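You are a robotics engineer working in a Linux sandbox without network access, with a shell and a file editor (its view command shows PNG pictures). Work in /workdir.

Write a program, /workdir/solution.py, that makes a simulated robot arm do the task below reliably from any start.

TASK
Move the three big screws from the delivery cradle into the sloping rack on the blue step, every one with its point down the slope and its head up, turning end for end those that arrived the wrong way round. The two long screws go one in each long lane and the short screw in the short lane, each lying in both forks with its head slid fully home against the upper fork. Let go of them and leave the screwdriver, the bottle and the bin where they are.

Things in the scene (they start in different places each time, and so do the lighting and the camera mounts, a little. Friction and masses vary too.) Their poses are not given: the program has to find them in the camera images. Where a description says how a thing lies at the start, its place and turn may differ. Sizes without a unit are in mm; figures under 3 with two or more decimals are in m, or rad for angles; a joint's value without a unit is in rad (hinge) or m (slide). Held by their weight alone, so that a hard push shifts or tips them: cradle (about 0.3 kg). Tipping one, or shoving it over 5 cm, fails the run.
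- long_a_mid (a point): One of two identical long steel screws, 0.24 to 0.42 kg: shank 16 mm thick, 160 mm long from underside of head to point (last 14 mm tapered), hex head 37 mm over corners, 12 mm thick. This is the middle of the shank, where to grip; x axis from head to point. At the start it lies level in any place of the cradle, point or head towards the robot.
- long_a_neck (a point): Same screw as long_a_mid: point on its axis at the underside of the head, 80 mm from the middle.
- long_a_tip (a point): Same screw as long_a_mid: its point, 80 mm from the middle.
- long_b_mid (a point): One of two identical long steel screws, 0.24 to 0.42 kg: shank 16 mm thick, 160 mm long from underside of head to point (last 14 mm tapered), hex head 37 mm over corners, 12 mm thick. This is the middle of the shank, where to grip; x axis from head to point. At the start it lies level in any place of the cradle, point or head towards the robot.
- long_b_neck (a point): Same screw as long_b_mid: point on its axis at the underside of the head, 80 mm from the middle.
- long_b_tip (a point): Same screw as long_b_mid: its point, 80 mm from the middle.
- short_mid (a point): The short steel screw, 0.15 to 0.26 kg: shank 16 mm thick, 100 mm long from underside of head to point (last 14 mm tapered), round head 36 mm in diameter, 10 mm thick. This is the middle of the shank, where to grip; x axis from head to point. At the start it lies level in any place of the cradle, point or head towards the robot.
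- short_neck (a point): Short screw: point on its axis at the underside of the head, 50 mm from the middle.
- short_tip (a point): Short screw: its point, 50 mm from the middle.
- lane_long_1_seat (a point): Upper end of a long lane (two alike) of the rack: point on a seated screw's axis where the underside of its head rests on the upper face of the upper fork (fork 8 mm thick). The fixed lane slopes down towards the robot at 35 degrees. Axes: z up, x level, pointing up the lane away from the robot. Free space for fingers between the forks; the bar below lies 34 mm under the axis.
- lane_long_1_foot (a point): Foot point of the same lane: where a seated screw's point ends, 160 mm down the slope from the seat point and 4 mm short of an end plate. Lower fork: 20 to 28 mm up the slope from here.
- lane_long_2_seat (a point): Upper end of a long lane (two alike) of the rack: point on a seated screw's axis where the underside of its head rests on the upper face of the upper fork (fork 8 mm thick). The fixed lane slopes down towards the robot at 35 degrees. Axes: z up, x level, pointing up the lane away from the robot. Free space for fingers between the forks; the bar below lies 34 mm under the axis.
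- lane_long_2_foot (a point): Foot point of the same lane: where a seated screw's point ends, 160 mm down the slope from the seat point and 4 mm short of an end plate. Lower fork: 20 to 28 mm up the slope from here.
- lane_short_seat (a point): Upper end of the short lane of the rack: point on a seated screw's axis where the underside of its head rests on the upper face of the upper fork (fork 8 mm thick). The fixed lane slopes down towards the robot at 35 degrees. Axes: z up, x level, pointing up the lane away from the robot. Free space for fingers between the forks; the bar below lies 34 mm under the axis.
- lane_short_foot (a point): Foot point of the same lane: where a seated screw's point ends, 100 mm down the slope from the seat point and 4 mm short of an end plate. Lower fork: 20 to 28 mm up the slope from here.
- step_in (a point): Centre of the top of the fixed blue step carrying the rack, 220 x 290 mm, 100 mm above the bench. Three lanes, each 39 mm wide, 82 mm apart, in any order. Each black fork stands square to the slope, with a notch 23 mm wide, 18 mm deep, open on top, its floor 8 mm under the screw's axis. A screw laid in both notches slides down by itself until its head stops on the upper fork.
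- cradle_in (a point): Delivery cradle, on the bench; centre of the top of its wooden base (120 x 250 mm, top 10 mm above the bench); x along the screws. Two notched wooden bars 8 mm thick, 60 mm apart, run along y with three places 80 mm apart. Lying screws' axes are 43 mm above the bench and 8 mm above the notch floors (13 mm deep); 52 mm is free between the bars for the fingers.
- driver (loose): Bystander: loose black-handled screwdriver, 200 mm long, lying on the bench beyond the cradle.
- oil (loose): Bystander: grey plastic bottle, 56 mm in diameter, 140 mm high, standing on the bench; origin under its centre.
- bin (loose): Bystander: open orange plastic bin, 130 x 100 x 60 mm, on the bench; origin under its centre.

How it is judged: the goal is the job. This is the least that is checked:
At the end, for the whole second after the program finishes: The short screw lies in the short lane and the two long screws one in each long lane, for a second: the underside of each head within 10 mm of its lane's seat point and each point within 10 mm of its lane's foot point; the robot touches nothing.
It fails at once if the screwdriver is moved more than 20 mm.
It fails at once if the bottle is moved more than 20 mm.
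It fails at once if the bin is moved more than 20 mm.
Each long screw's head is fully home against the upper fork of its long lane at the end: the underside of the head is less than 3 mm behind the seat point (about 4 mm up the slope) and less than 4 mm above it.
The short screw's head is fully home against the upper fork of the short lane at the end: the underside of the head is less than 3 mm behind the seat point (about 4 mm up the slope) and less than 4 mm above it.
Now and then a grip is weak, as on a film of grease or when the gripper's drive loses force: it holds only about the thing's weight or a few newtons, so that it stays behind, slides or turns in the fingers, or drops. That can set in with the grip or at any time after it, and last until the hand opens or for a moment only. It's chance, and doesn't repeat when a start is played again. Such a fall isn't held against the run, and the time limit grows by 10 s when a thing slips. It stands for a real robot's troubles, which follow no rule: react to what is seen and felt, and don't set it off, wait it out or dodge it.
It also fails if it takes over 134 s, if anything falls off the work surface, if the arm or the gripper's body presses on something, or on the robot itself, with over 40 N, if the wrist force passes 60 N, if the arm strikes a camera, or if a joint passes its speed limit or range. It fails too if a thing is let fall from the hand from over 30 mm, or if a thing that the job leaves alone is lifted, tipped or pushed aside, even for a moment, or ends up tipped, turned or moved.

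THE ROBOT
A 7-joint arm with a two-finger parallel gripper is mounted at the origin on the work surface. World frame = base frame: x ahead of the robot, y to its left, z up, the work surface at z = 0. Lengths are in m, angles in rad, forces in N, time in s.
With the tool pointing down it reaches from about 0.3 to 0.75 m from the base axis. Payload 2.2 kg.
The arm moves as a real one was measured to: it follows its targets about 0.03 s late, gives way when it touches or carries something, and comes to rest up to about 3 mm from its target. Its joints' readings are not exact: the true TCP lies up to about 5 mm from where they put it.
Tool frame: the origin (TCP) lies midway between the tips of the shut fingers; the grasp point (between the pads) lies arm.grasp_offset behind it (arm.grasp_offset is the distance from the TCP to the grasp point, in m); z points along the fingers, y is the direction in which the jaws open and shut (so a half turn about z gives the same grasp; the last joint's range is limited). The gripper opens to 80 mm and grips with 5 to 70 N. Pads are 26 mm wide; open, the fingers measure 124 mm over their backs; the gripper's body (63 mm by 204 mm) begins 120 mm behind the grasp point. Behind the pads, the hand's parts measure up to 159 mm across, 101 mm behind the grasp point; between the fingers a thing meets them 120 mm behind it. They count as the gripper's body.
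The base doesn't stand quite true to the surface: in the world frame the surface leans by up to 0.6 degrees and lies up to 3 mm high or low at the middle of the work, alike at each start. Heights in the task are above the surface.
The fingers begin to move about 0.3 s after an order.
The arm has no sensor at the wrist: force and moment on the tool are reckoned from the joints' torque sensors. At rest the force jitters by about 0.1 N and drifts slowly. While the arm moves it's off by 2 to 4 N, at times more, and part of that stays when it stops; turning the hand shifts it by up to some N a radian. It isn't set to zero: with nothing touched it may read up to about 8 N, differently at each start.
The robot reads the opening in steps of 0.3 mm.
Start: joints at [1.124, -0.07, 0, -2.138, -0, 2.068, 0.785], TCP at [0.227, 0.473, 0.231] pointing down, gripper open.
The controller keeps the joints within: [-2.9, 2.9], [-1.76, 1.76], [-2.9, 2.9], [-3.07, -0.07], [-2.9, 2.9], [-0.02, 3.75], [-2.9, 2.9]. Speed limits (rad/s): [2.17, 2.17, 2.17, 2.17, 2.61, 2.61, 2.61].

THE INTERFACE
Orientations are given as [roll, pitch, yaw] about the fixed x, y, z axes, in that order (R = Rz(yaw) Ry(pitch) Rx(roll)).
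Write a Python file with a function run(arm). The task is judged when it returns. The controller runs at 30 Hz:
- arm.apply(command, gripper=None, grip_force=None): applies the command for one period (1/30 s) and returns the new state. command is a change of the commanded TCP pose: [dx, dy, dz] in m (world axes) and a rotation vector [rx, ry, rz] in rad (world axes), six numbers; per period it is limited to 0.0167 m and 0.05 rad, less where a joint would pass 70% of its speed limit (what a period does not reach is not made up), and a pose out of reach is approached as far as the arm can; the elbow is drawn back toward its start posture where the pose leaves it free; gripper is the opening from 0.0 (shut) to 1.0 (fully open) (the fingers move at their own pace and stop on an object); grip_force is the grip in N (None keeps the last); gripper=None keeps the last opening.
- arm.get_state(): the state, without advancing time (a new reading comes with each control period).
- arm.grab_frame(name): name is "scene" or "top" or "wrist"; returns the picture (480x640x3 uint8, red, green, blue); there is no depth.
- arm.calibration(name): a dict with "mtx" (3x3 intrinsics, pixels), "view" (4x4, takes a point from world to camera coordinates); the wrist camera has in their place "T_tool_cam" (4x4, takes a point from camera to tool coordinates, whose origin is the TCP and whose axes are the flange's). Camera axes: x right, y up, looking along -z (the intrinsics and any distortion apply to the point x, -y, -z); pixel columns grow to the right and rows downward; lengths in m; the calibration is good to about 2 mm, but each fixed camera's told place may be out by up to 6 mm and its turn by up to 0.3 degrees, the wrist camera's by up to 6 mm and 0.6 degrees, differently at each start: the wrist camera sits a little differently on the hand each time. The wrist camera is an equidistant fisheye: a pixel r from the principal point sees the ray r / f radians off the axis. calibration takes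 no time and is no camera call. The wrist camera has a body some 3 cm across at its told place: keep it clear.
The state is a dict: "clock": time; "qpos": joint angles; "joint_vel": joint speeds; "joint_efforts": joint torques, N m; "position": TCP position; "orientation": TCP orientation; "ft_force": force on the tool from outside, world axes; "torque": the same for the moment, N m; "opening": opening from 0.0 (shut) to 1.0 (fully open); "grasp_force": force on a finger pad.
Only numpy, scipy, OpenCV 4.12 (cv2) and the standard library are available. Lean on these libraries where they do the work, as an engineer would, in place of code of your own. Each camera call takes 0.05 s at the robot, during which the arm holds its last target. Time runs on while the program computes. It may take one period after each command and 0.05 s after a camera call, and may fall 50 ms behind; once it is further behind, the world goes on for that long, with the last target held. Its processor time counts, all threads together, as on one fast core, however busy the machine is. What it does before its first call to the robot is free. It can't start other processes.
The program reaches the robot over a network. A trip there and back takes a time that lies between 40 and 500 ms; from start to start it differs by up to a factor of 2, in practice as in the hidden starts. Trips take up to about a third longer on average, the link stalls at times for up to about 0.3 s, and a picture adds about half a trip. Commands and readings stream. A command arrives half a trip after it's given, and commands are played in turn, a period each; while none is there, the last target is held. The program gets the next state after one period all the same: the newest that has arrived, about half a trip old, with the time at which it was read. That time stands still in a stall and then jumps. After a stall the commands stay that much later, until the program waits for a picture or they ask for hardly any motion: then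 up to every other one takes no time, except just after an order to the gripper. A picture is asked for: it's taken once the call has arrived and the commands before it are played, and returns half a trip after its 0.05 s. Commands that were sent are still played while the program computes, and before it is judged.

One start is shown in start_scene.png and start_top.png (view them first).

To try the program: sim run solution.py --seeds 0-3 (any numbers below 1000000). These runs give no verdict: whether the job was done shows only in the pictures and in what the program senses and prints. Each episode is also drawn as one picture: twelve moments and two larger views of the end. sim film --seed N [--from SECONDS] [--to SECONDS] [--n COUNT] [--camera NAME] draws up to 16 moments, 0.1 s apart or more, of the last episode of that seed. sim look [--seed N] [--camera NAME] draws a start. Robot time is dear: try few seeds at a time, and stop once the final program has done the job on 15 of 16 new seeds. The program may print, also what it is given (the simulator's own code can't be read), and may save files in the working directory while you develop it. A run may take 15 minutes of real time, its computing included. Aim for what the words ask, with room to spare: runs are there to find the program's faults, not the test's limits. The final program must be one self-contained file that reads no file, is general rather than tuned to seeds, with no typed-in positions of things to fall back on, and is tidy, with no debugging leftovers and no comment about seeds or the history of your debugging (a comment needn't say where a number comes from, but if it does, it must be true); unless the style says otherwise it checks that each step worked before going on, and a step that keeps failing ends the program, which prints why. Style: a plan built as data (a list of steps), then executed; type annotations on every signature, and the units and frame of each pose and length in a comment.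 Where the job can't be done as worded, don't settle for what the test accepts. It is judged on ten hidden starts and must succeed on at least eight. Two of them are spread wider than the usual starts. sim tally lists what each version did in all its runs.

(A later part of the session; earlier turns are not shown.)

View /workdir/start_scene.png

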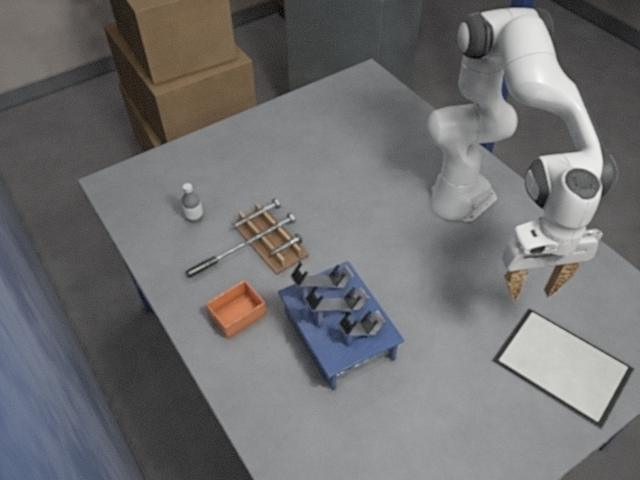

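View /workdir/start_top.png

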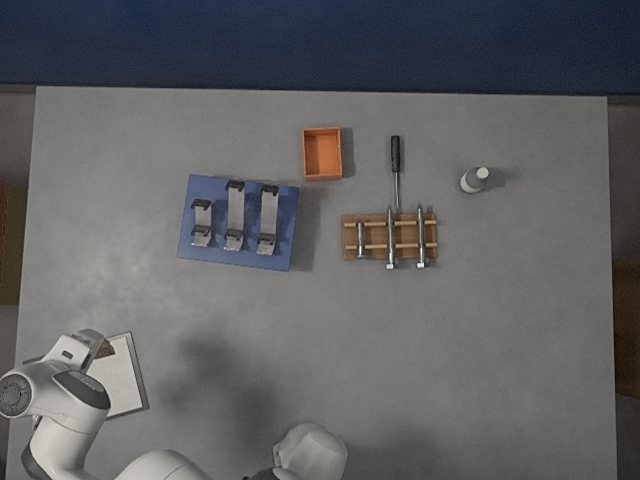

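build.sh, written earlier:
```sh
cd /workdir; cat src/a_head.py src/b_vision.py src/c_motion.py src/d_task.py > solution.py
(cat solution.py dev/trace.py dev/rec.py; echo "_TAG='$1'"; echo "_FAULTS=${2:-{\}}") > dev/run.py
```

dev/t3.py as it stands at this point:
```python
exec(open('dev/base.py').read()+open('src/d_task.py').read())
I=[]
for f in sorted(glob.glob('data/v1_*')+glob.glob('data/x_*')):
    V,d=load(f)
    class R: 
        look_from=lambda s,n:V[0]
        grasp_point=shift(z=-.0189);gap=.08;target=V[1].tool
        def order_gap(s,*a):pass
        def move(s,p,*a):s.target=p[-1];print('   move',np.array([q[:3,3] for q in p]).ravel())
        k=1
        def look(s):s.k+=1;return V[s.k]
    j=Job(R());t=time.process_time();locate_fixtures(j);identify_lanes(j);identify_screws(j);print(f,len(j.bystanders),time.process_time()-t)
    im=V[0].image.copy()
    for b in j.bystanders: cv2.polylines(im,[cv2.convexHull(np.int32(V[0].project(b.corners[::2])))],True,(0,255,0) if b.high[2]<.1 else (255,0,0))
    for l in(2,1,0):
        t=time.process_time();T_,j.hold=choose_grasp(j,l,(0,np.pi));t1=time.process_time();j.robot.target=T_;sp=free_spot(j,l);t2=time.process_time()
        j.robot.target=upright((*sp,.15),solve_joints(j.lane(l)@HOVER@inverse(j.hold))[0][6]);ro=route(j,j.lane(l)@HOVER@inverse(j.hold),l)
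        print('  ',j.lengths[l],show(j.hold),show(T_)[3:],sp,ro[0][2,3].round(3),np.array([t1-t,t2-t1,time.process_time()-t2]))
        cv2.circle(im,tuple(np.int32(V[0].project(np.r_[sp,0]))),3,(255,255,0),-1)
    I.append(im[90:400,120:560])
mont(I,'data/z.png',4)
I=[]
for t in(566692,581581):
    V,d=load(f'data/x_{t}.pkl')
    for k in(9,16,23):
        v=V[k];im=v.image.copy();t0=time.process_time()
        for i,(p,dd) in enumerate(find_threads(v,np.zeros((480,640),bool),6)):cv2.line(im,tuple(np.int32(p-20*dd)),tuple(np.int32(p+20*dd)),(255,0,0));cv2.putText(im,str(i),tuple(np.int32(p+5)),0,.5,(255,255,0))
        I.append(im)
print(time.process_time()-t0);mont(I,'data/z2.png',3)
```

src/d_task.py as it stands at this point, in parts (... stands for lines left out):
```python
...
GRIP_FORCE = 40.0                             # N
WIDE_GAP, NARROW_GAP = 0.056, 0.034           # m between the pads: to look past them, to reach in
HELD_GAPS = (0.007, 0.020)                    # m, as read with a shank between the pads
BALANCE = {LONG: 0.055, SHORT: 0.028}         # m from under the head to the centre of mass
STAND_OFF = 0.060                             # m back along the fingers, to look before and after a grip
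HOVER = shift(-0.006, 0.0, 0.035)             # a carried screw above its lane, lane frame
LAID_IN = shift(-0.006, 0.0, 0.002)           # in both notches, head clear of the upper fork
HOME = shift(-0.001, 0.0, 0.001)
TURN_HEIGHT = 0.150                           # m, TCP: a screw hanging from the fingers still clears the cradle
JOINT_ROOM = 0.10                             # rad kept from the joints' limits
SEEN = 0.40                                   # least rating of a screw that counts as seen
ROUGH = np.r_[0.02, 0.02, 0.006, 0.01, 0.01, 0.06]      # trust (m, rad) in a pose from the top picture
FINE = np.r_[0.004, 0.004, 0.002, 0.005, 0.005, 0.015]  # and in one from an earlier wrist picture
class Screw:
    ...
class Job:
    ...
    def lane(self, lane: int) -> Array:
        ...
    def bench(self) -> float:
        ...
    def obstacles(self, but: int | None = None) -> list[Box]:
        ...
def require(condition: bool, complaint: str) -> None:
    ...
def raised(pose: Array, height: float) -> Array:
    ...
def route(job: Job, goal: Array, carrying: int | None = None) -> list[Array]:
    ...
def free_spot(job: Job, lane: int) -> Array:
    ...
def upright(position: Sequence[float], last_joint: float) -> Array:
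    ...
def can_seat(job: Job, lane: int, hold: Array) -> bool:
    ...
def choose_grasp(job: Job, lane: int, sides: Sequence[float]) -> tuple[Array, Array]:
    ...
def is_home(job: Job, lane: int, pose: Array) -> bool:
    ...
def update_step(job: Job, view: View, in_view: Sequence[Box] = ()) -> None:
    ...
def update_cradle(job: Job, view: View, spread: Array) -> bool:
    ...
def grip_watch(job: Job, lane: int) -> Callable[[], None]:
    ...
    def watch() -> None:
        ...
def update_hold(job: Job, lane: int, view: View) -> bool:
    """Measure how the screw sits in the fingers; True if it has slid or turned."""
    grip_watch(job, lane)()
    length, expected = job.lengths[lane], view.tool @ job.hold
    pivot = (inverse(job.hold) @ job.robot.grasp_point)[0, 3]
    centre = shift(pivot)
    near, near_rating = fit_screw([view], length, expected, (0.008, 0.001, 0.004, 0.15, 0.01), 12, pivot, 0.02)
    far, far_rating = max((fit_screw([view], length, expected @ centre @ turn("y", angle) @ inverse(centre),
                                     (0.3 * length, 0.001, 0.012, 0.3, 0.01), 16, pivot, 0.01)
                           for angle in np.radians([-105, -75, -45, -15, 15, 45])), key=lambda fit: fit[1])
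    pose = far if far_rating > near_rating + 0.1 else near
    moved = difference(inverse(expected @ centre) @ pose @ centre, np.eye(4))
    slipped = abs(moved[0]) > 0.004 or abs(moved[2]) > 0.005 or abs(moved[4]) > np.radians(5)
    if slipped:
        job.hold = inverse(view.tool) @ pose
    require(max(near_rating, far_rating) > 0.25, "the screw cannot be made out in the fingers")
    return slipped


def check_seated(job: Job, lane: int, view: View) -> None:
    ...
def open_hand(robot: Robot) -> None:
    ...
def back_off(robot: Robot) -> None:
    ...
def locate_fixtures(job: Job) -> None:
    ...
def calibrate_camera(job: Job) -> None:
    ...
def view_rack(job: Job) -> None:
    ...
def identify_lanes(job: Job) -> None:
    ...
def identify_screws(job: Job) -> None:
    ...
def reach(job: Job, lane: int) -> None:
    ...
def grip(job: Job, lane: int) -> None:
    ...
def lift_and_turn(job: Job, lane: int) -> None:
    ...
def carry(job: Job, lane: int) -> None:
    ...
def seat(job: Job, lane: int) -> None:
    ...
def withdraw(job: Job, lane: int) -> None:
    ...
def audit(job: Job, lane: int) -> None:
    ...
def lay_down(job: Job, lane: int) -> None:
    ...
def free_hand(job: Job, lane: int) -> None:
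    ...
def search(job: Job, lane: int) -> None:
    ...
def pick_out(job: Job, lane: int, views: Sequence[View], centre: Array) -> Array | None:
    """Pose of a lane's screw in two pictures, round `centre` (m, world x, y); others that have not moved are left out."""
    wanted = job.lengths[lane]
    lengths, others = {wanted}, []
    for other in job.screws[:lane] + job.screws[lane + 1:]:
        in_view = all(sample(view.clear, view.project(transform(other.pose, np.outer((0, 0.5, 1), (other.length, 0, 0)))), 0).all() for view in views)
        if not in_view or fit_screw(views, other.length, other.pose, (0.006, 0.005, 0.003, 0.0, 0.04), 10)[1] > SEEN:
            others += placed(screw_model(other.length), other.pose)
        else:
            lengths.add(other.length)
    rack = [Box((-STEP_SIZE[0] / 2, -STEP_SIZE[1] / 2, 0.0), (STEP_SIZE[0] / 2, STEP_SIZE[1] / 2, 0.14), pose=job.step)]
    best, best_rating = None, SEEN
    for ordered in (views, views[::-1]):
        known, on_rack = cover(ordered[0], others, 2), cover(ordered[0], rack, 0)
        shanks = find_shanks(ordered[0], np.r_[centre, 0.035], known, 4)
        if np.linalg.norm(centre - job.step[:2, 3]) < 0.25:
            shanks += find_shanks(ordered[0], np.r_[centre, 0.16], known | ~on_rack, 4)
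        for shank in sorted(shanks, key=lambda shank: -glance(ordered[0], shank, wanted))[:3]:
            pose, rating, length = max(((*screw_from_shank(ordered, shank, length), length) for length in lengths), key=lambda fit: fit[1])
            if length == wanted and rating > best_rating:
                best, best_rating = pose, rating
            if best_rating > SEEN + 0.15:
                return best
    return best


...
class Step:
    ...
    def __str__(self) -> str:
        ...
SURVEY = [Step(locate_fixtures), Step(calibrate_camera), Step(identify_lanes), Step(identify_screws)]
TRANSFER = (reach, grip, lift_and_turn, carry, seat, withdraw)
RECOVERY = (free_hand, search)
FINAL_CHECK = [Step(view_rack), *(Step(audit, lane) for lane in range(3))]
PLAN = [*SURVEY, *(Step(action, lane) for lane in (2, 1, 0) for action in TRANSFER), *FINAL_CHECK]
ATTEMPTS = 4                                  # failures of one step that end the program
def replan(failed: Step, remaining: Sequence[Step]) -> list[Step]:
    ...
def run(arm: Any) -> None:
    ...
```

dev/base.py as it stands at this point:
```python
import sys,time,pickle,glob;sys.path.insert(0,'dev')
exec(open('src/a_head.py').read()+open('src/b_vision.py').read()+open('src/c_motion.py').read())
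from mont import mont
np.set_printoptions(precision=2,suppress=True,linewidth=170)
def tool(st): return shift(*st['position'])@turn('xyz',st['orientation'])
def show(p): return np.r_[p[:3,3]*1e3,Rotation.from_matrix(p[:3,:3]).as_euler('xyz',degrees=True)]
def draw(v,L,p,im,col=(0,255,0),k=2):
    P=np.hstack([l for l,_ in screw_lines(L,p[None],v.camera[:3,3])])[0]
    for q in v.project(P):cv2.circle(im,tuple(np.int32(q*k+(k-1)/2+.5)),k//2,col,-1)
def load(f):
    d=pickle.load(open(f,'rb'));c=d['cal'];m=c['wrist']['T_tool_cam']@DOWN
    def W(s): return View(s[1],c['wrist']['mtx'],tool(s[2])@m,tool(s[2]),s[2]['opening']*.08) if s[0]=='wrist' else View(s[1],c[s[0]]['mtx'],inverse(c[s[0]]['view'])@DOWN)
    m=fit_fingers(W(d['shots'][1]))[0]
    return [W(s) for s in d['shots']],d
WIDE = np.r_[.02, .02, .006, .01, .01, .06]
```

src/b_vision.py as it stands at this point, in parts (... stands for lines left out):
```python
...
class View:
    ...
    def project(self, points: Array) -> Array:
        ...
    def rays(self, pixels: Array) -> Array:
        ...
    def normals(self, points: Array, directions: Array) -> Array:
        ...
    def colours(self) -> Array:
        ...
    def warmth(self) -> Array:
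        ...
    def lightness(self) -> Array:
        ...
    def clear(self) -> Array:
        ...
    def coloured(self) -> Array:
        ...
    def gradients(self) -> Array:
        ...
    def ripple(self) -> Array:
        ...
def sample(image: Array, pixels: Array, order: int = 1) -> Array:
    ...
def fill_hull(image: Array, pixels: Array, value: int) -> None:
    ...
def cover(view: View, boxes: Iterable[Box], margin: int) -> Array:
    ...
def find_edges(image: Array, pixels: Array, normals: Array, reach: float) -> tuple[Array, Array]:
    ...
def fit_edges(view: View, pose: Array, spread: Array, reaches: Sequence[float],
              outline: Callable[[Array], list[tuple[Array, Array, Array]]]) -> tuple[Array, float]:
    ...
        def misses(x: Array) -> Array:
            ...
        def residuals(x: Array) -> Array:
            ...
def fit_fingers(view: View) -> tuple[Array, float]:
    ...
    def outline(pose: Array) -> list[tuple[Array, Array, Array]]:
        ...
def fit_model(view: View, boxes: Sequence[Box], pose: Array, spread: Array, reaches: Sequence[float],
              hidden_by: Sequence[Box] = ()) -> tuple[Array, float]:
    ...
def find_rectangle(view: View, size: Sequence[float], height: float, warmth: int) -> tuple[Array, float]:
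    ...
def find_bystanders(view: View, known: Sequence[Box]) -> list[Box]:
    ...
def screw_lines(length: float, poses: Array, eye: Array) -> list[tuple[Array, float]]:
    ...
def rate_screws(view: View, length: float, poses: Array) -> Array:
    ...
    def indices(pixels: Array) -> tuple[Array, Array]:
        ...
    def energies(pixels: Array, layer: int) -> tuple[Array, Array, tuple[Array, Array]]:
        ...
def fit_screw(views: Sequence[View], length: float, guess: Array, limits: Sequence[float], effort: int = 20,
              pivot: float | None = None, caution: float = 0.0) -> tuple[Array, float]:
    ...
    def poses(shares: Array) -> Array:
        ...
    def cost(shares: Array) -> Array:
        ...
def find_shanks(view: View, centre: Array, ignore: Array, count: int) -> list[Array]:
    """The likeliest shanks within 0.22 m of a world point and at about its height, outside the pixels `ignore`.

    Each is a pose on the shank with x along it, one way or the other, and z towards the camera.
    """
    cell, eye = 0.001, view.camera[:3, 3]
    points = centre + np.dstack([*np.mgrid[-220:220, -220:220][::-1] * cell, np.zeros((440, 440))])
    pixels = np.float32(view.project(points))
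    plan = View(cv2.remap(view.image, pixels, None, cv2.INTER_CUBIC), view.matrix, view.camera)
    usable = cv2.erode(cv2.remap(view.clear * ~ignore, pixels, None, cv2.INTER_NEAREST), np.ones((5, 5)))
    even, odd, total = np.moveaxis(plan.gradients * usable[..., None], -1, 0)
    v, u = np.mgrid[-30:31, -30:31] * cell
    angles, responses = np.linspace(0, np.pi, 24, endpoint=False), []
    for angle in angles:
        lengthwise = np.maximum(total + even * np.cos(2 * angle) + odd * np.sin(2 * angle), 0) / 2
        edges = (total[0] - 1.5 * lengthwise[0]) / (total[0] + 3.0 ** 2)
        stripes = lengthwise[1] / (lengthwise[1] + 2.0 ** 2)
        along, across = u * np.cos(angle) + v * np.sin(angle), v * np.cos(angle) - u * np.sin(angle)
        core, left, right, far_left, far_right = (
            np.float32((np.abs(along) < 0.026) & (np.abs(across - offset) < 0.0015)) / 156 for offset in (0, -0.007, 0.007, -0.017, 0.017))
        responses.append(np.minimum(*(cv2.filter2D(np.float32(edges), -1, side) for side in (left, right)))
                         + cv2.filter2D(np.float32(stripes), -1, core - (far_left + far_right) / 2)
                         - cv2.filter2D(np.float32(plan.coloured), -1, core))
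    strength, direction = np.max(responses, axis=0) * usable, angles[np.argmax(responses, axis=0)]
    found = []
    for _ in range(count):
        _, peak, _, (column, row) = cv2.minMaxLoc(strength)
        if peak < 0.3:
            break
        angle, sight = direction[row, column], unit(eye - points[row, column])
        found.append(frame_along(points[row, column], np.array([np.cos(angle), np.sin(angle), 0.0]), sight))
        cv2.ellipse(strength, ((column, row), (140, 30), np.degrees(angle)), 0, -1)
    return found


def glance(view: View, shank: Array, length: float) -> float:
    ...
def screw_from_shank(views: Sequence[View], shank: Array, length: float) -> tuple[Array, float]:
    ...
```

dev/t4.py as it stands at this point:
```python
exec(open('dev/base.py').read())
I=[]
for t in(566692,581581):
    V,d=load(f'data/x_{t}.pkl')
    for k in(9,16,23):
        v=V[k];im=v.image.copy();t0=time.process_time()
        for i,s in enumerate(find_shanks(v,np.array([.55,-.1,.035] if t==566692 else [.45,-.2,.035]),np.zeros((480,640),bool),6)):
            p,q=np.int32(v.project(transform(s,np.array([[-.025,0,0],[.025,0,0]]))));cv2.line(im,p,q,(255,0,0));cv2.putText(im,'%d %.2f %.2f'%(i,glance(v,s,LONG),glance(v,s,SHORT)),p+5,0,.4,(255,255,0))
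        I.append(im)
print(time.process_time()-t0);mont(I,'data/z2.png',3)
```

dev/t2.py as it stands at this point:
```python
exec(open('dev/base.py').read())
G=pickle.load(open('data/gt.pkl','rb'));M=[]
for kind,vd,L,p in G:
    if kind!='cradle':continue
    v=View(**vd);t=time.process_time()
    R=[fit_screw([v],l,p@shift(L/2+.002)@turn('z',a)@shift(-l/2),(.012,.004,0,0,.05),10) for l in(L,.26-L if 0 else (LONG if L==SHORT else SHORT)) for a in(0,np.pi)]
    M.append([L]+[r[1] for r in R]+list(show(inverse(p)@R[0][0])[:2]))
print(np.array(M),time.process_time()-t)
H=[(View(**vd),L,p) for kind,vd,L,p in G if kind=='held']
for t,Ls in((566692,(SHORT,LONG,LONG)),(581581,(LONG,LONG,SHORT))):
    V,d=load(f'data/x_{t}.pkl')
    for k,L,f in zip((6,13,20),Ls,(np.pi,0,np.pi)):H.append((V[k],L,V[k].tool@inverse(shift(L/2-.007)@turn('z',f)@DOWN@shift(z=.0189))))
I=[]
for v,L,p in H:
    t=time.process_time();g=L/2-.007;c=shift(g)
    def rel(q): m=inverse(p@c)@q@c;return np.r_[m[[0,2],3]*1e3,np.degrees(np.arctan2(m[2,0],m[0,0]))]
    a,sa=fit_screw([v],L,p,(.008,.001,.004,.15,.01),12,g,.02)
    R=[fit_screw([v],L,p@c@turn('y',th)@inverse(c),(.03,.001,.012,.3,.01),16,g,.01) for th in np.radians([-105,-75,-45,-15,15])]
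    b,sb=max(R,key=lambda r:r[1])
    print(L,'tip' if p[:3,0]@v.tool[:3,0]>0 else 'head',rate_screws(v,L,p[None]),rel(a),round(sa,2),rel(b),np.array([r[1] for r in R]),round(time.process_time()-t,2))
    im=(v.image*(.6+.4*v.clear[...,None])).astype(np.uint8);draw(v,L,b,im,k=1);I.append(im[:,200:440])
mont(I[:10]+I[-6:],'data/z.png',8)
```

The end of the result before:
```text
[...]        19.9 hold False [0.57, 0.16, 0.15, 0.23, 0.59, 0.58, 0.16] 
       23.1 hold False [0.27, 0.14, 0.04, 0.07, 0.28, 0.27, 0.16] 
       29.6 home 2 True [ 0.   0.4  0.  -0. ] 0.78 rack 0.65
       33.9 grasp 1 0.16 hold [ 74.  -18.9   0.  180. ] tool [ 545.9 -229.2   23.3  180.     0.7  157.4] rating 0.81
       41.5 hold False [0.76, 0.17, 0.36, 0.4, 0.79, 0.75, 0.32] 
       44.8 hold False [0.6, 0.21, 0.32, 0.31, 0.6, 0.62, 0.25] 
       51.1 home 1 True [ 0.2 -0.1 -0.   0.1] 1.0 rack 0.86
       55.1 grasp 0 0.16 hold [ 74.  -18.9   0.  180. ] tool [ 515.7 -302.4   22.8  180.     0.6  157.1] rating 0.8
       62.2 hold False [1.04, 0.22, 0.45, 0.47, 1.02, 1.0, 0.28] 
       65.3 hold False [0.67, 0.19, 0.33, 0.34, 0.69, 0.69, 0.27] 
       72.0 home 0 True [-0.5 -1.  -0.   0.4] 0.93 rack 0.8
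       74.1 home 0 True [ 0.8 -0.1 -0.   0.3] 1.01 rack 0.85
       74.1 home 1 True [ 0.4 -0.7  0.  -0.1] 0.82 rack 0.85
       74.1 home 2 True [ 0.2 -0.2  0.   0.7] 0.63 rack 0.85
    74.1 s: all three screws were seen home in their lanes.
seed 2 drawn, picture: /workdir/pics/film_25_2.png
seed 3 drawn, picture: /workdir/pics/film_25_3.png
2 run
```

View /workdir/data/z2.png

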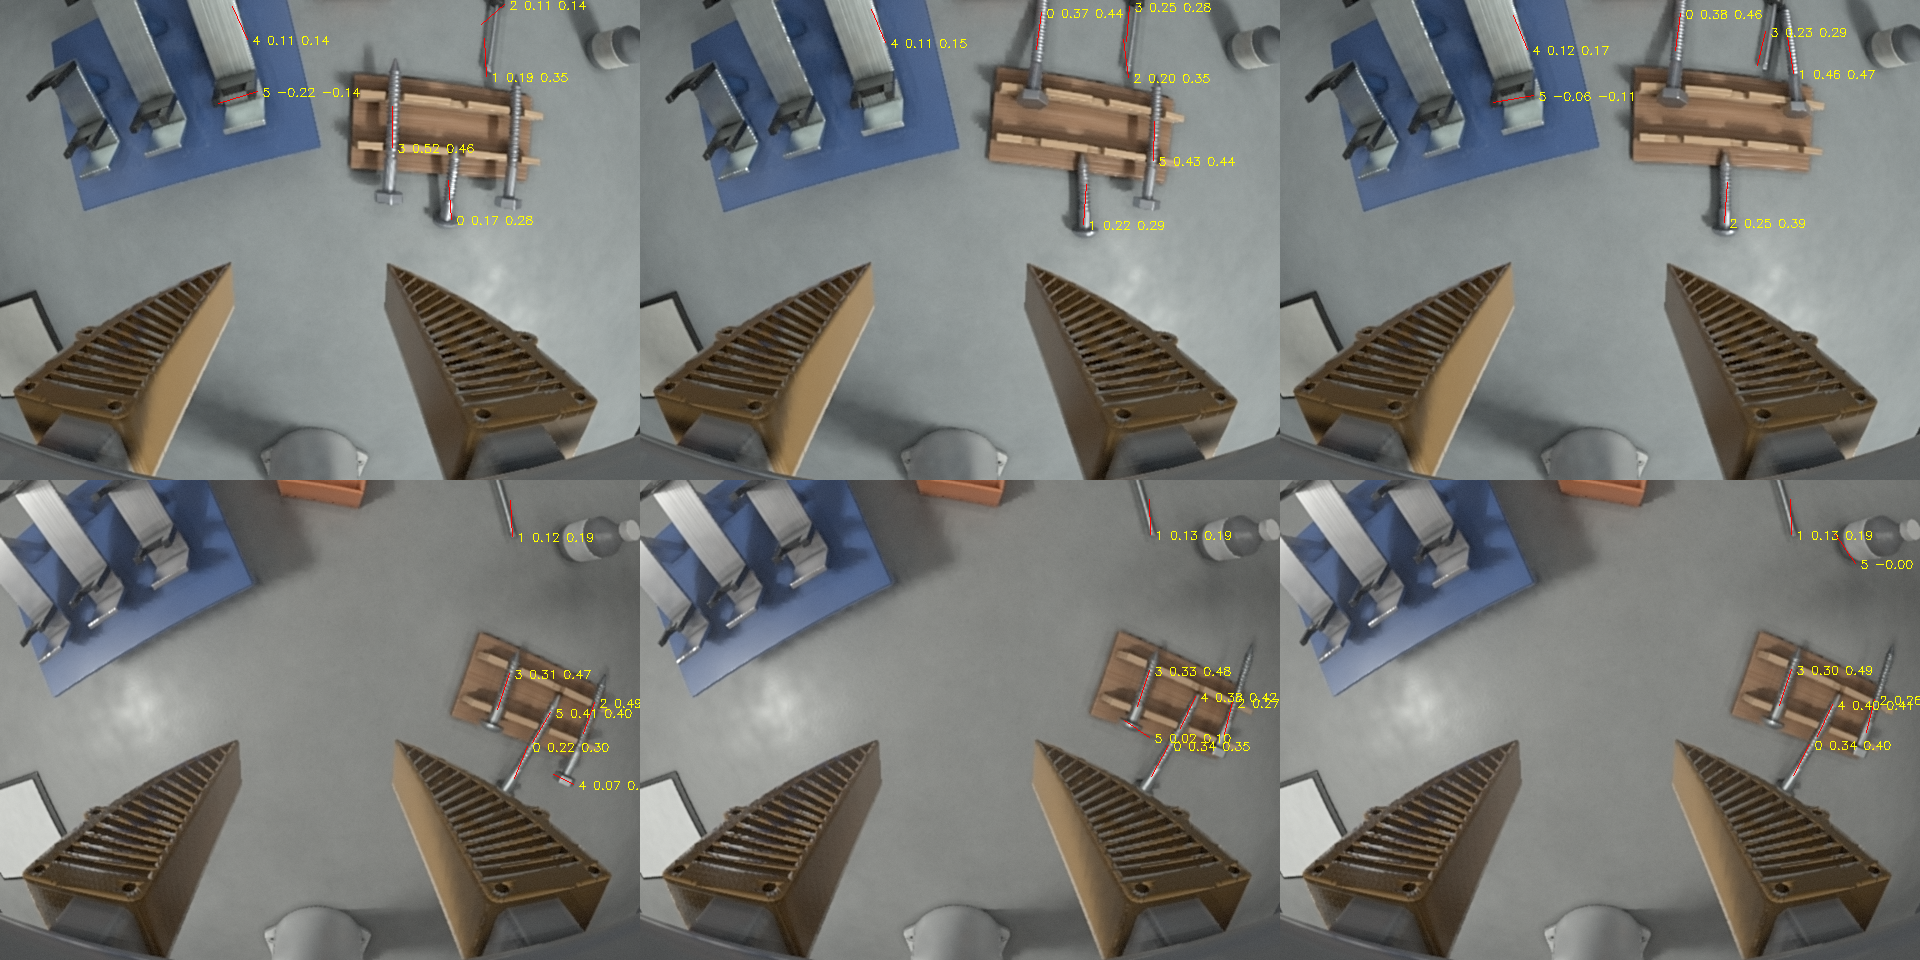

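```bash
cd /workdir; python3 - <<'E'
s=open('src/d_task.py').read()
s=s.replace("max(near_rating, far_rating) > 0.25","max(near_rating, far_rating) > 0.15")
s=s.replace('''            if length == wanted and rating > best_rating:
''','''            if clearance((pose @ shift(length / 2))[None, None, :3, 3], job.bystanders, 0.01)[0] < 0.01:
                rating -= 0.15                                    # the screwdriver's shaft looks somewhat like a screw
            if length == wanted and rating > best_rating:
''')
open('src/d_task.py','w').write(s)
s=open('src/b_vision.py').read()
s=s.replace('''        responses.append(np.minimum(*(cv2.filter2D(np.float32(edges), -1, side) for side in (left, right)))
                         + cv2.filter2D(np.float32(stripes), -1, core - (far_left + far_right) / 2)
                         - cv2.filter2D(np.float32(plan.coloured), -1, core))
    strength, direction = np.max(responses, axis=0) * usable, angles[np.argmax(responses, axis=0)]
''','''        responses.append(np.minimum(correlate(edges, left), correlate(edges, right))
                         + correlate(stripes, core - (far_left + far_right) / 2) - correlate(plan.coloured, core))
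    strength, direction = np.max(responses, axis=0) * usable[::2, ::2], angles[np.argmax(responses, axis=0)]
    points = points[::2, ::2]
''').replace("(140, 30)","(70, 15)").replace("np.mgrid[-30:31, -30:31] * cell","np.mgrid[-32:33, -32:33] * cell")
s=s.replace('''    angles, responses = np.linspace(0, np.pi, 24, endpoint=False), []
''','''    angles, responses = np.linspace(0, np.pi, 24, endpoint=False), []

    def correlate(image: Array, kernel: Array) -> Array:
        """At half the resolution."""
        return cv2.filter2D(cv2.pyrDown(np.float32(image)), -1, 4 * cv2.pyrDown(kernel))

''')
open('src/b_vision.py','w').write(s)
E
export OMP_NUM_THREADS=1; python3 dev/t4.py
bash dev/build.sh v3 "{573689:{1:(1.4,'drop',.3),3:(3,'weak',3)},567557:{1:(4,'drop',.3),3:(2.2,'drop',.3)},576301:{1:(7.8,'drop',.3),3:(4,'drop',.3)},562177:{1:(7,'weak',2.5),3:(8.8,'drop',.3)}}"; sim run dev/run.py --seeds 0,1,4,5
```

```text
0.41101627100000027
seed 0: ran (116.99 s, 8.04 s of it while the program computed)
  peaks (forces smoothed over 0.04 s; joint_speed as a share of its limit): {'wrist_N': 8.68, 'joint_speed': 0.67}
  printed:
    tag 573689
       11.7 grasp 2 0.16 hold [ 78.  -18.9   0.  180. ] tool [550.8 -96.4  22.8 180.    0.2 149.2] rating 1.11
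       FAULT drop 14.8 [ 0.55 -0.1   0.02]
    16.0 s: lift_and_turn (lane 2) failed: the screw has left the fingers
       22.1 shank 0.16 [448.8 -44.7 -19.  -21.6 -39.4 -26.8] 0.51
       22.1 shank 0.16 [449.8 -31.5   6.  -15.6 -17.6 -33.2] 0.59
       22.1 picked [449.8 -31.5   6.  -15.6 -17.6 -33.2]
       22.1 home 2 False [ 198.   347.3 -141.2  151. ] 0.59 rack 0.8
       27.5 grasp 2 0.16 hold [ 54.  -13.9   0.  180. ] tool [502.7 -66.   11.5 180.   17.6 149. ] rating 0.74
       36.2 hold False [1.1, 0.24, 0.36, 0.37, 1.1, 1.14, 0.48] 
       39.6 hold False [0.67, 0.24, 0.28, 0.26, 0.64, 0.7, 0.43] 
       46.1 home 2 True [-0.1 -0.2 -0.  -0.2] 0.88 rack 0.81
       51.5 grasp 1 0.16 hold [ 74.  -18.9   0.  180. ] tool [ 468.7 -233.1   23.1  180.     0.2  149.1] rating 0.98
       FAULT weak 56.1 [ 0.43 -0.15  0.15]
       59.9 hold True [0.39, 0.21, 0.64, 1.17, 1.18, 0.36, 0.3] [60.9 25.4 32.1]
    59.9 s: lift_and_turn (lane 1) failed: the screw has slipped in the fingers
       64.5 laid
       72.0 shank 0.16 [382.  -81.2  19.2   6.6   4.7 106.8] 0.83
       72.0 picked [382.  -81.2  19.2   6.6   4.7 106.8]
       72.0 home 1 False [241.7 320.1 -95.6 -70.7] 0.83 rack 0.87
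       75.5 grasp 1 0.16 hold [ 54.  -13.9   0.  180. ] tool [ 364.8  -30.6    0.8 -180.    -4.7  -73.4] rating 0.97
       80.7 hold False [1.13, 0.28, 0.36, 0.42, 1.12, 1.11, 0.4] 
       84.1 hold False [0.61, 0.29, 0.35, 0.31, 0.6, 0.61, 0.24] 
       90.8 home 1 True [ 0.3  0.1  0.  -0.4] 0.8 rack 0.93
       96.1 grasp 0 0.1 hold [ 46.  -18.9   0.  180. ] tool [ 509.1 -164.7   22.4  180.     0.4  150.1] rating 0.73
       104.4 hold False [0.99, 0.13, 0.36, 0.53, 1.0, 1.0, 0.42] 
       107.5 hold False [0.5, 0.25, 0.32, 0.36, 0.5, 0.49, 0.33] 
       113.1 home 0 True [-0.2 -0.7  0.   0.1] 0.84 rack 0.86
       115.2 home 0 True [ 0.2 -0.  -0.   0.2] 0.69 rack 0.87
       115.2 home 1 True [ 1.4 -0.4 -0.   0.4] 0.69 rack 0.89
       115.2 home 2 True [ 0.5 -0.8  0.  -0.9] 0.81 rack 0.88
    115.2 s: all three screws were seen home in their lanes.
seed 1: ran (101.0 s, 6.78 s of it while the program computed)
  peaks (forces smoothed over 0.04 s; joint_speed as a share of its limit): {'wrist_N': 6.86, 'joint_speed': 0.67}
  printed:
    tag 567557
       11.2 grasp 2 0.16 hold [ 74.  -18.9   0.  180. ] tool [ 557.3  -73.8   23.2 -180.     0.2 -168. ] rating 0.95
       FAULT drop 16.9 [ 0.37 -0.05  0.15]
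    18.0 s: lift_and_turn (lane 2) failed: the screw has left the fingers
       22.2 shank 0.16 [ 425.6  -45.5   22.4   13.2    8.8 -167.9] 0.68
       22.2 picked [ 425.6  -45.5   22.4   13.2    8.8 -167.9]
       22.2 home 2 False [268.8 343.9 -72.2  19.7] 0.68 rack 0.0
       24.7 grasp 2 0.16 hold [ 54.   -8.9   0.  180. ] tool [374.4 -56.4   5.3 180.   -8.8  11. ] rating 0.72
       30.8 hold False [0.94, 0.27, 0.51, 0.41, 0.99, 0.8, 0.37] 
       34.2 hold False [0.74, 0.38, 0.45, 0.39, 0.74, 0.67, 0.38] 
       40.5 home 2 True [-0.1 -1.1  0.   0.4] 0.68 rack 0.8
       43.9 grasp 1 0.1 hold [-42.  -18.9   0.    0. ] tool [ 572.7 -152.9   23.4  180.    -0.5   12.2] rating 0.87
       FAULT drop 47.5 [ 0.57 -0.15  0.15]
    48.7 s: lift_and_turn (lane 1) failed: the screw has left the fingers
       54.1 shank 0.1 [371.5   6.3  21.6  -2.    8.   10.4] 0.72
       54.1 picked [371.5   6.3  21.6  -2.    8.   10.4]
       54.1 home 1 False [ 255.3  217.3  -38.8 -158.4] 0.72 rack 1.0
       59.0 grasp 1 0.1 hold [ 34.  -18.9   0.  180. ] tool [ 399.5   11.1   -1.5  180.    -8.  -169.9] rating 0.79
       67.6 hold False [0.9, 0.16, 0.29, 0.51, 0.91, 0.89, 0.33] 
       70.6 hold False [0.57, 0.23, 0.26, 0.27, 0.59, 0.59, 0.22] 
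       76.7 home 1 True [-0.4  0.6  0.  -0.7] 0.67 rack 0.86
       80.2 grasp 0 0.16 hold [-74.  -18.9   0.    0. ] tool [ 590.7 -230.3   23.7  180.    -0.2   12.3] rating 0.97
       86.0 hold False [0.8, 0.27, 0.2, 0.3, 0.82, 0.82, 0.39] 
       89.3 hold False [0.69, 0.37, 0.27, 0.27, 0.71, 0.69, 0.41] 
       95.4 home 0 True [-0.6  1.2 -0.   0.1] 0.89 rack 0.76
       99.2 home 0 True [ 0.9  1.2 -0.   0.4] 0.66 rack 0.88
       99.2 home 1 True [ 0.7 -0.1  0.  -0.1] 0.49 rack 0.87
       99.2 home 2 True [ 0.  -0.1 -0.   0.3] 0.68 rack 0.87
    99.2 s: all three screws were seen home in their lanes.
seed 4: ran (132.33 s, 13.48 s of it while the program computed)
  peaks (forces smoothed over 0.04 s; joint_speed as a share of its limit): {'wrist_N': 8.89, 'joint_speed': 0.67}
  printed:
    tag 576301
       12.5 grasp 2 0.16 hold [ 70.  -18.9   0.  180. ] tool [569.9 -91.6  22.8 180.    0.2 174.7] rating 1.08
       20.5 hold False [1.05, 0.2, 0.4, 0.39, 1.04, 1.01, 0.41] 
       FAULT drop 21.9 [ 0.39 -0.    0.2 ]
    23.8 s: carry (lane 2) failed: the screw has left the fingers
       28.9 shank 0.16 [ 578.7  221.   -10.3   24.2  -38.2 -161.2] 0.17
       28.9 shank 0.16 [ 527.7  233.9   78.3   17.8  -23.4 -146.7] 0.37
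       28.9 shank 0.16 [591.4 118.5 142.5 -51.  -37.8  35. ] 0.23
       28.9 shank 0.16 [ 510.9  237.5  -17.6   -9.7  -13.9 -152.6] 0.35
       28.9 shank 0.16 [ 511.   237.2  -17.1   -9.8  -14.9 -152.5] 0.35
       28.9 shank 0.16 [ 526.7  225.1  121.   -10.1    8.8 -153. ] 0.62
       28.9 picked [ 526.7  225.1  121.   -10.1    8.8 -153. ]
       28.9 home 2 False [141.4  38.2 -39.8   6.8] 0.62 rack 0.7
       35.2 grasp 2 0.16 hold [106.  -18.9   0.  180. ] tool [434.6 177.7  85.7 180.   -8.8  27.4] rating 1.03
       40.9 hold True [0.85, 0.22, 0.3, 0.47, 0.87, 0.6, 0.23] [105.5  -3.9   7.8]
    40.9 s: lift_and_turn (lane 2) failed: the screw has slipped in the fingers
       46.1 laid
       52.1 shank 0.16 [384.9 161.8  14.6  11.    2.7 176.8] 0.77
       52.1 picked [384.9 161.8  14.6  11.    2.7 176.8]
       52.1 home 2 False [329.5  46.7 -38.2 -27.6] 0.77 rack 0.94
       54.8 grasp 2 0.16 hold [ 54.  -13.9   0.  180. ] tool [ 328.   164.1   -2.  -180.    -2.7   -3. ] rating 0.69
       60.0 hold False [1.08, 0.23, 0.4, 0.38, 1.07, 1.08, 0.4] 
       FAULT drop 60.4 [0.33 0.16 0.15]
    61.7 s: carry (lane 2) failed: the screw has left the fingers
       68.1 shank 0.16 [ 368.2  172.5   11.4   13.     2.7 -174.7] 0.73
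       68.1 picked [ 368.2  172.5   11.4   13.     2.7 -174.7]
       68.1 home 2 False [341.   30.7 -33.9 -18.1] 0.73 rack 0.93
       71.3 grasp 2 0.16 hold [ 54.   -8.9   0.  180. ] tool [313.4 164.9  -0.2 180.   -2.7   4.9] rating 0.91
       76.6 hold False [1.12, 0.25, 0.39, 0.35, 1.13, 1.12, 0.41] 
       79.6 hold False [0.76, 0.38, 0.36, 0.3, 0.75, 0.77, 0.39] 
       85.2 home 2 True [-0.2  1.   0.  -0.3] 0.67 rack 0.85
       89.8 grasp 1 0.1 hold [ 42.  -18.9   0.  180. ] tool [ 562.2 -171.    22.9  180.     0.4  175.1] rating 0.75
       97.6 hold False [0.96, 0.16, 0.37, 0.51, 0.95, 0.95, 0.42] 
       100.6 hold False [0.65, 0.31, 0.39, 0.41, 0.64, 0.64, 0.4] 
       107.0 home 1 True [-0.5  0.6  0.  -0.1] 0.72 rack 0.84
       111.3 grasp 0 0.16 hold [ 78.  -18.9   0.  180. ] tool [ 557.9 -250.9   23.   180.     0.2  175. ] rating 1.11
       118.9 hold False [1.19, 0.2, 0.47, 0.5, 1.18, 1.18, 0.4] 
       122.3 hold False [0.83, 0.31, 0.45, 0.47, 0.84, 0.82, 0.33] 
       127.9 home 0 True [ 0.  0. -0.  0.] 0.78 rack 0.95
       130.5 home 0 True [ 0.4  0.7 -0.   0. ] 0.57 rack 0.92
       130.5 home 1 True [ 0.4  1.4  0.  -1. ] 0.53 rack 0.93
       130.5 home 2 True [ 0.  0.  0. -0.] 0.67 rack 0.93
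    130.5 s: all three screws were seen home in their lanes.
seed 5: ran (130.1 s, 10.77 s of it while the program computed)
  peaks (forces smoothed over 0.04 s; joint_speed as a share of its limit): {'wrist_N': 7.49, 'joint_speed': 0.63}
  printed:
    tag 562177
       9.9 grasp 2 0.16 hold [-70.  -18.9   0.    0. ] tool [ 527.8 -271.3   23.5  180.    -0.4   -1.4] rating 0.89
       16.1 hold False [0.81, 0.38, 0.21, 0.32, 0.81, 0.81, 0.45] 
       FAULT weak 18.5 [0.54 0.28 0.25]
       19.5 hold True [0.65, 0.4, 0.25, 0.36, 0.64, 0.58, 0.33] [-70.8  -8.5   7.8]
       21.6 hold False [0.6, 0.42, 0.29, 0.29, 0.57, 0.57, 0.27] 
       27.9 home 2 True [-0.7  1.5  0.   0. ] 0.82 rack 0.73
       32.3 grasp 1 0.16 hold [-78.  -18.9   0.    0. ] tool [ 527.8 -350.6   24.   180.    -0.4   -1.2] rating 0.8
       38.7 hold False [0.86, 0.38, 0.21, 0.36, 0.87, 0.87, 0.49] 
       42.1 hold False [0.62, 0.47, 0.33, 0.32, 0.62, 0.59, 0.39] 
       48.4 home 1 True [-0.5  1.5  0.  -0.7] 0.79 rack 0.8
       52.0 grasp 0 0.1 hold [ 46.  -18.9   0.  180. ] tool [ 530.2 -187.1   23.3  180.     0.3  176.1] rating 0.7
       60.8 hold False [0.9, 0.15, 0.41, 0.64, 0.91, 0.91, 0.4] 
       FAULT drop 62.4 [0.52 0.04 0.22]
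    64.0 s: carry (lane 0) failed: the screw has left the fingers
       68.6 shank 0.1 [493.7 146.5 -25.6  25.  -38.6 178.1] 0.25
       68.6 shank 0.1 [ 482.9  212.7  163.5   17.8    7.8 -161.5] 0.59
       68.6 picked [ 482.9  212.7  163.5   17.8    7.8 -161.5]
       68.6 home 0 False [58.5 -7.  -3.6 26.9] 0.59 rack 0.91
       72.1 grasp 0 0.1 hold [ 74.  -18.9   0.  180. ] tool [416.2 190.9 134.8 180.   -7.8  18.7] rating 0.86
       78.5 hold False [0.94, 0.16, 0.27, 0.57, 0.95, 0.95, 0.31] 
    78.5 s: lift_and_turn (lane 0) failed: the screw cannot be seated as it is held
       83.0 laid
       89.3 shank 0.1 [479.6 -23.7  14.3   1.8   7.6  95.6] 0.61
       89.3 picked [479.6 -23.7  14.3   1.8   7.6  95.6]
       89.3 home 0 False [ 125.7  228.7 -138.   -76. ] 0.61 rack 0.97
       93.4 grasp 0 0.1 hold [ 26.   -8.9   0.  180. ] tool [ 476.     2.2    1.9 -180.    -7.6  -83.5] rating 0.86
       98.6 hold False [0.82, 0.37, 0.34, 0.42, 0.83, 0.83, 0.38] 
    98.6 s: lift_and_turn (lane 0) failed: the screw cannot be seated as it is held
       102.5 laid
       108.6 shank 0.1 [478.6   5.8  13.    3.9   6.9 106.1] 0.67
       108.6 picked [478.6   5.8  13.    3.9   6.9 106.1]
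       108.6 home 0 False [ 129.9  199.5 -136.8  -67.7] 0.67 rack 0.96
       112.0 grasp 0 0.1 hold [ 30.   -8.9   0.  180. ] tool [ 469.2   33.5    0.5 -180.    -6.9  -73.6] rating 0.97
       117.0 hold False [0.82, 0.22, 0.36, 0.42, 0.84, 0.83, 0.4] 
       120.0 hold False [0.35, 0.22, 0.14, 0.14, 0.35, 0.35, 0.1] 
       126.3 home 0 True [ 0.2 -0.5  0.   0.6] 0.81 rack 0.9
       128.3 home 0 True [ 0.7 -0.3 -0.   1. ] 0.77 rack 0.91
       128.3 home 1 True [ 2.7  0.7  0.  -0.1] 0.77 rack 0.9
       128.3 home 2 True [ 0.7  0.7  0.  -0.9] 0.86 rack 0.92
    128.3 s: all three screws were seen home in their lanes.
seed 0 drawn, picture: /workdir/pics/film_29_0.png
seed 1 drawn, picture: /workdir/pics/film_29_1.png
seed 4 drawn, picture: /workdir/pics/film_29_4.png
seed 5 drawn, picture: /workdir/pics/film_29_5.png
4 run
```

```bash
cd /workdir; cat > dev/t5.py <<'E'
exec(open('dev/base.py').read())
P={573689:[(.16,449.8,-31.5,6,-17.6,-33.2),(.16,382,-81.2,19.2,4.7,106.8)],567557:[(.16,425.6,-45.5,22.4,8.8,-167.9),(.1,371.5,6.3,21.6,8,10.4)],
576301:[(.16,526.7,225.1,121,8.8,-153),(.16,384.9,161.8,14.6,2.7,176.8),(.16,368.2,172.5,11.4,2.7,-174.7)],562177:[(.1,482.9,212.7,163.5,7.8,-161.5),(.1,479.6,-23.7,14.3,7.6,95.6),(.1,478.6,5.8,13,6.9,106.1)]}
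I=[];out=[]
for t,ps in P.items():
    V,d=load(f'data/v3_{t}.pkl');ks=[k for k in range(4,len(V)-1) if V[k].gap>.078 and V[k+1].gap>.078]
    for k,(L,x,y,z,pi,ya) in zip(ks,ps):
        p=shift(x/1e3,y/1e3,z/1e3)@turn('yz',np.radians([pi,ya]));vs=V[k:k+2]
        q,r=fit_screw(vs,L,p,(.01,.006,.015,.25,.05),50);q3,r3=fit_screw(V[k:k+3],L,p,(.01,.006,.015,.25,.05),50)
        print(t,L,show(p)[[0,1,2,4,5]],show(q)[[0,1,2,4,5]],[rate_screws(v,L,q[None])[0].round(2) for v in vs],show(q3)[[0,1,2,4,5]],round(r3,2))
        out.append(([{k:v.__dict__[k] for k in('image','matrix','camera','tool','gap')} for v in vs],L,q))
        for v in V[k:k+3]:
            im=v.image.copy();draw(v,L,q,im,k=1);I.append(im[:330,60:580])
    # bench contact
    Z=np.array([[s['clock'],s['position'][2]*1e3,s['ft_force'][2],s['opening']] for _,_,s in d['log']]);low=np.where(Z[:,1]<8)[0]
    for seg in np.split(low,np.where(np.diff(low)>1)[0]+1):
        if len(seg): print('   low',Z[seg[::6],1],Z[seg[::6],2])
mont(I[:6]+I[12:15]+I[21:24],'data/z.png',3);pickle.dump(out,open('data/pairs.pkl','wb'))
exec(open('src/d_task.py').read())
for f in sorted(glob.glob('data/v[23]_*')):
    V,d=load(f);st=find_rectangle(V[0],STEP_SIZE,.1,-1)[0];st=fit_model(V[2],rack_model(()),st,ROUGH,(24,12,6))[0]
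    o=max(([SHORT if l==s else LONG for l in range(3)] for s in range(3)),key=lambda o:fit_model(V[2],rack_model(o),st,ROUGH,(5,2))[1])
    print('empty',[round(fit_screw([V[2]],o[l],st@lane_in_step(l,o[l]),(0.02, 0.008, 0.0, 0.0, 0.08), 14, caution=0.03)[1],2) for l in range(3)])
E
export OMP_NUM_THREADS=1; python3 dev/t5.py
```

View /workdir/data/z.png

```text
573689 0.16 [449.8 -31.5   6.  -17.6 -33.2] [450.28 -33.28  16.65 -15.7  -31.92] [np.float64(0.67), np.float64(0.81)] [450.59 -34.25  18.5  -14.78 -31.41] 0.73
573689 0.16 [382.  -81.2  19.2   4.7 106.8] [382.42 -81.63  18.19   5.17 106.92] [np.float64(0.75), np.float64(0.95)] [381.25 -81.    20.32   5.64 106.98] 0.84
   low [7.76 7.15 7.16 7.18 7.17 7.21 7.22 7.22 7.24 7.24 5.84 5.91 5.91 5.92] [ 2.31  2.24  2.21  2.31  2.29  2.36  2.31  2.22  2.37  2.25 -4.55 -4.5  -4.32 -3.74]
   low [6.34 1.11 1.24 1.25 1.37 1.38 1.38 1.48 1.61] [-3.09 -3.02 -3.05 -3.18 -3.05 -3.23 -3.34 -5.4  -7.12]
567557 0.16 [ 425.6  -45.5   22.4    8.8 -167.9] [ 426.53  -45.44   22.13    8.13 -168.06] [np.float64(0.6), np.float64(0.82)] [ 426.21  -45.8    19.64    6.34 -168.15] 0.73
567557 0.1 [371.5   6.3  21.6   8.   10.4] [370.62   7.4   23.51   8.57   9.18] [np.float64(0.72), np.float64(0.75)] [370.5    6.35  24.37   9.35  10.1 ] 0.72
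   low [7.94 5.42 5.43 5.45 5.55 5.51 5.51 5.88] [-1.28 -1.34 -0.6  -1.35 -1.67 -2.1  -2.44 -5.  ]
   low [ 7.73 -0.62 -0.49 -0.54 -0.39 -0.4  -0.4  -0.41] [-0.17  3.95  3.62  3.8   2.34  3.84  4.38  4.15]
576301 0.16 [ 526.7  225.1  121.     8.8 -153. ] [ 526.25  224.59  120.54    8.56 -152.82] [np.float64(0.25), np.float64(1.03)] [ 525.96  224.71  119.2     8.29 -152.78] 0.76
576301 0.16 [384.9 161.8  14.6   2.7 176.8] [384.55 162.09  15.24   3.76 176.83] [np.float64(0.71), np.float64(0.85)] [383.45 161.52  19.11   5.43 176.87] 0.75
576301 0.16 [ 368.2  172.5   11.4    2.7 -174.7] [ 368.22  172.3    11.89    2.9  -174.76] [np.float64(0.65), np.float64(0.83)] [ 367.3   169.76   26.05    7.17 -174.93] 0.77
   low [6.48 0.24 0.28 0.25 0.28 0.28 0.33 0.34 0.33] [-0.26 -0.75 -0.79 -0.86 -0.81 -2.18 -0.06 -0.15 -0.16]
   low [ 5.44  0.09 -1.57 -1.56 -1.29 -1.27 -1.28 -1.27  0.54] [ 0.47 -0.89  3.33  3.52  0.62  0.86  0.86  0.91 -8.04]
   low [ 6.49 -1.21 -0.8  -0.79 -0.79 -0.78 -0.79 -0.8   5.07] [ 0.1  -0.29 -0.62 -0.09 -0.17 -0.04  0.06  0.03 -7.91]
562177 0.1 [ 482.9  212.7  163.5    7.8 -161.5] [ 483.27  212.78  161.71    7.25 -161.38] [np.float64(0.45), np.float64(0.73)] [ 483.17  213.58  161.75    7.33 -161.26] 0.69
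562177 0.1 [479.6 -23.7  14.3   7.6  95.6] [479.74 -23.8   13.67   6.33  95.67] [np.float64(0.51), np.float64(0.72)] [478.42 -22.6   14.61   6.77  95.55] 0.67
562177 0.1 [478.6   5.8  13.    6.9 106.1] [478.26   5.51  11.27   5.49 105.65] [np.float64(0.64), np.float64(0.7)] [477.2    5.48  13.8    8.22 106.17] 0.74
   low [6.72 1.05 1.11 1.11 1.13 1.08 1.51 1.52 1.57] [-0.76 -0.8  -0.93 -0.96 -1.04 -0.93  0.88  0.84  0.77]
   low [6.8  2.12 2.32 2.33 2.35 2.35 2.39 2.78] [ 0.24  0.66 -0.37 -0.76 -0.7  -0.58 -1.05 -3.79]
   low [6.42 5.21 5.22 5.23 5.21 4.97 4.98 4.98] [-2.51  1.01  1.08  1.1  -1.26 -0.02 -0.32 -0.24]
   low [6.35 1.01 1.14 1.18 1.2  1.23 1.24 1.22] [0.65 2.36 0.98 0.9  1.1  1.53 1.48 1.42]
empty [np.float64(0.14), np.float64(0.05), np.float64(0.15)]
empty [np.float64(0.2), np.float64(0.06), np.float64(0.2)]
empty [np.float64(0.15), np.float64(0.03), np.float64(0.15)]
empty [np.float64(0.14), np.float64(0.03), np.float64(0.22)]
empty [np.float64(0.22), np.float64(0.09), np.float64(0.2)]
empty [np.float64(0.25), np.float64(0.06), np.float64(0.25)]
```

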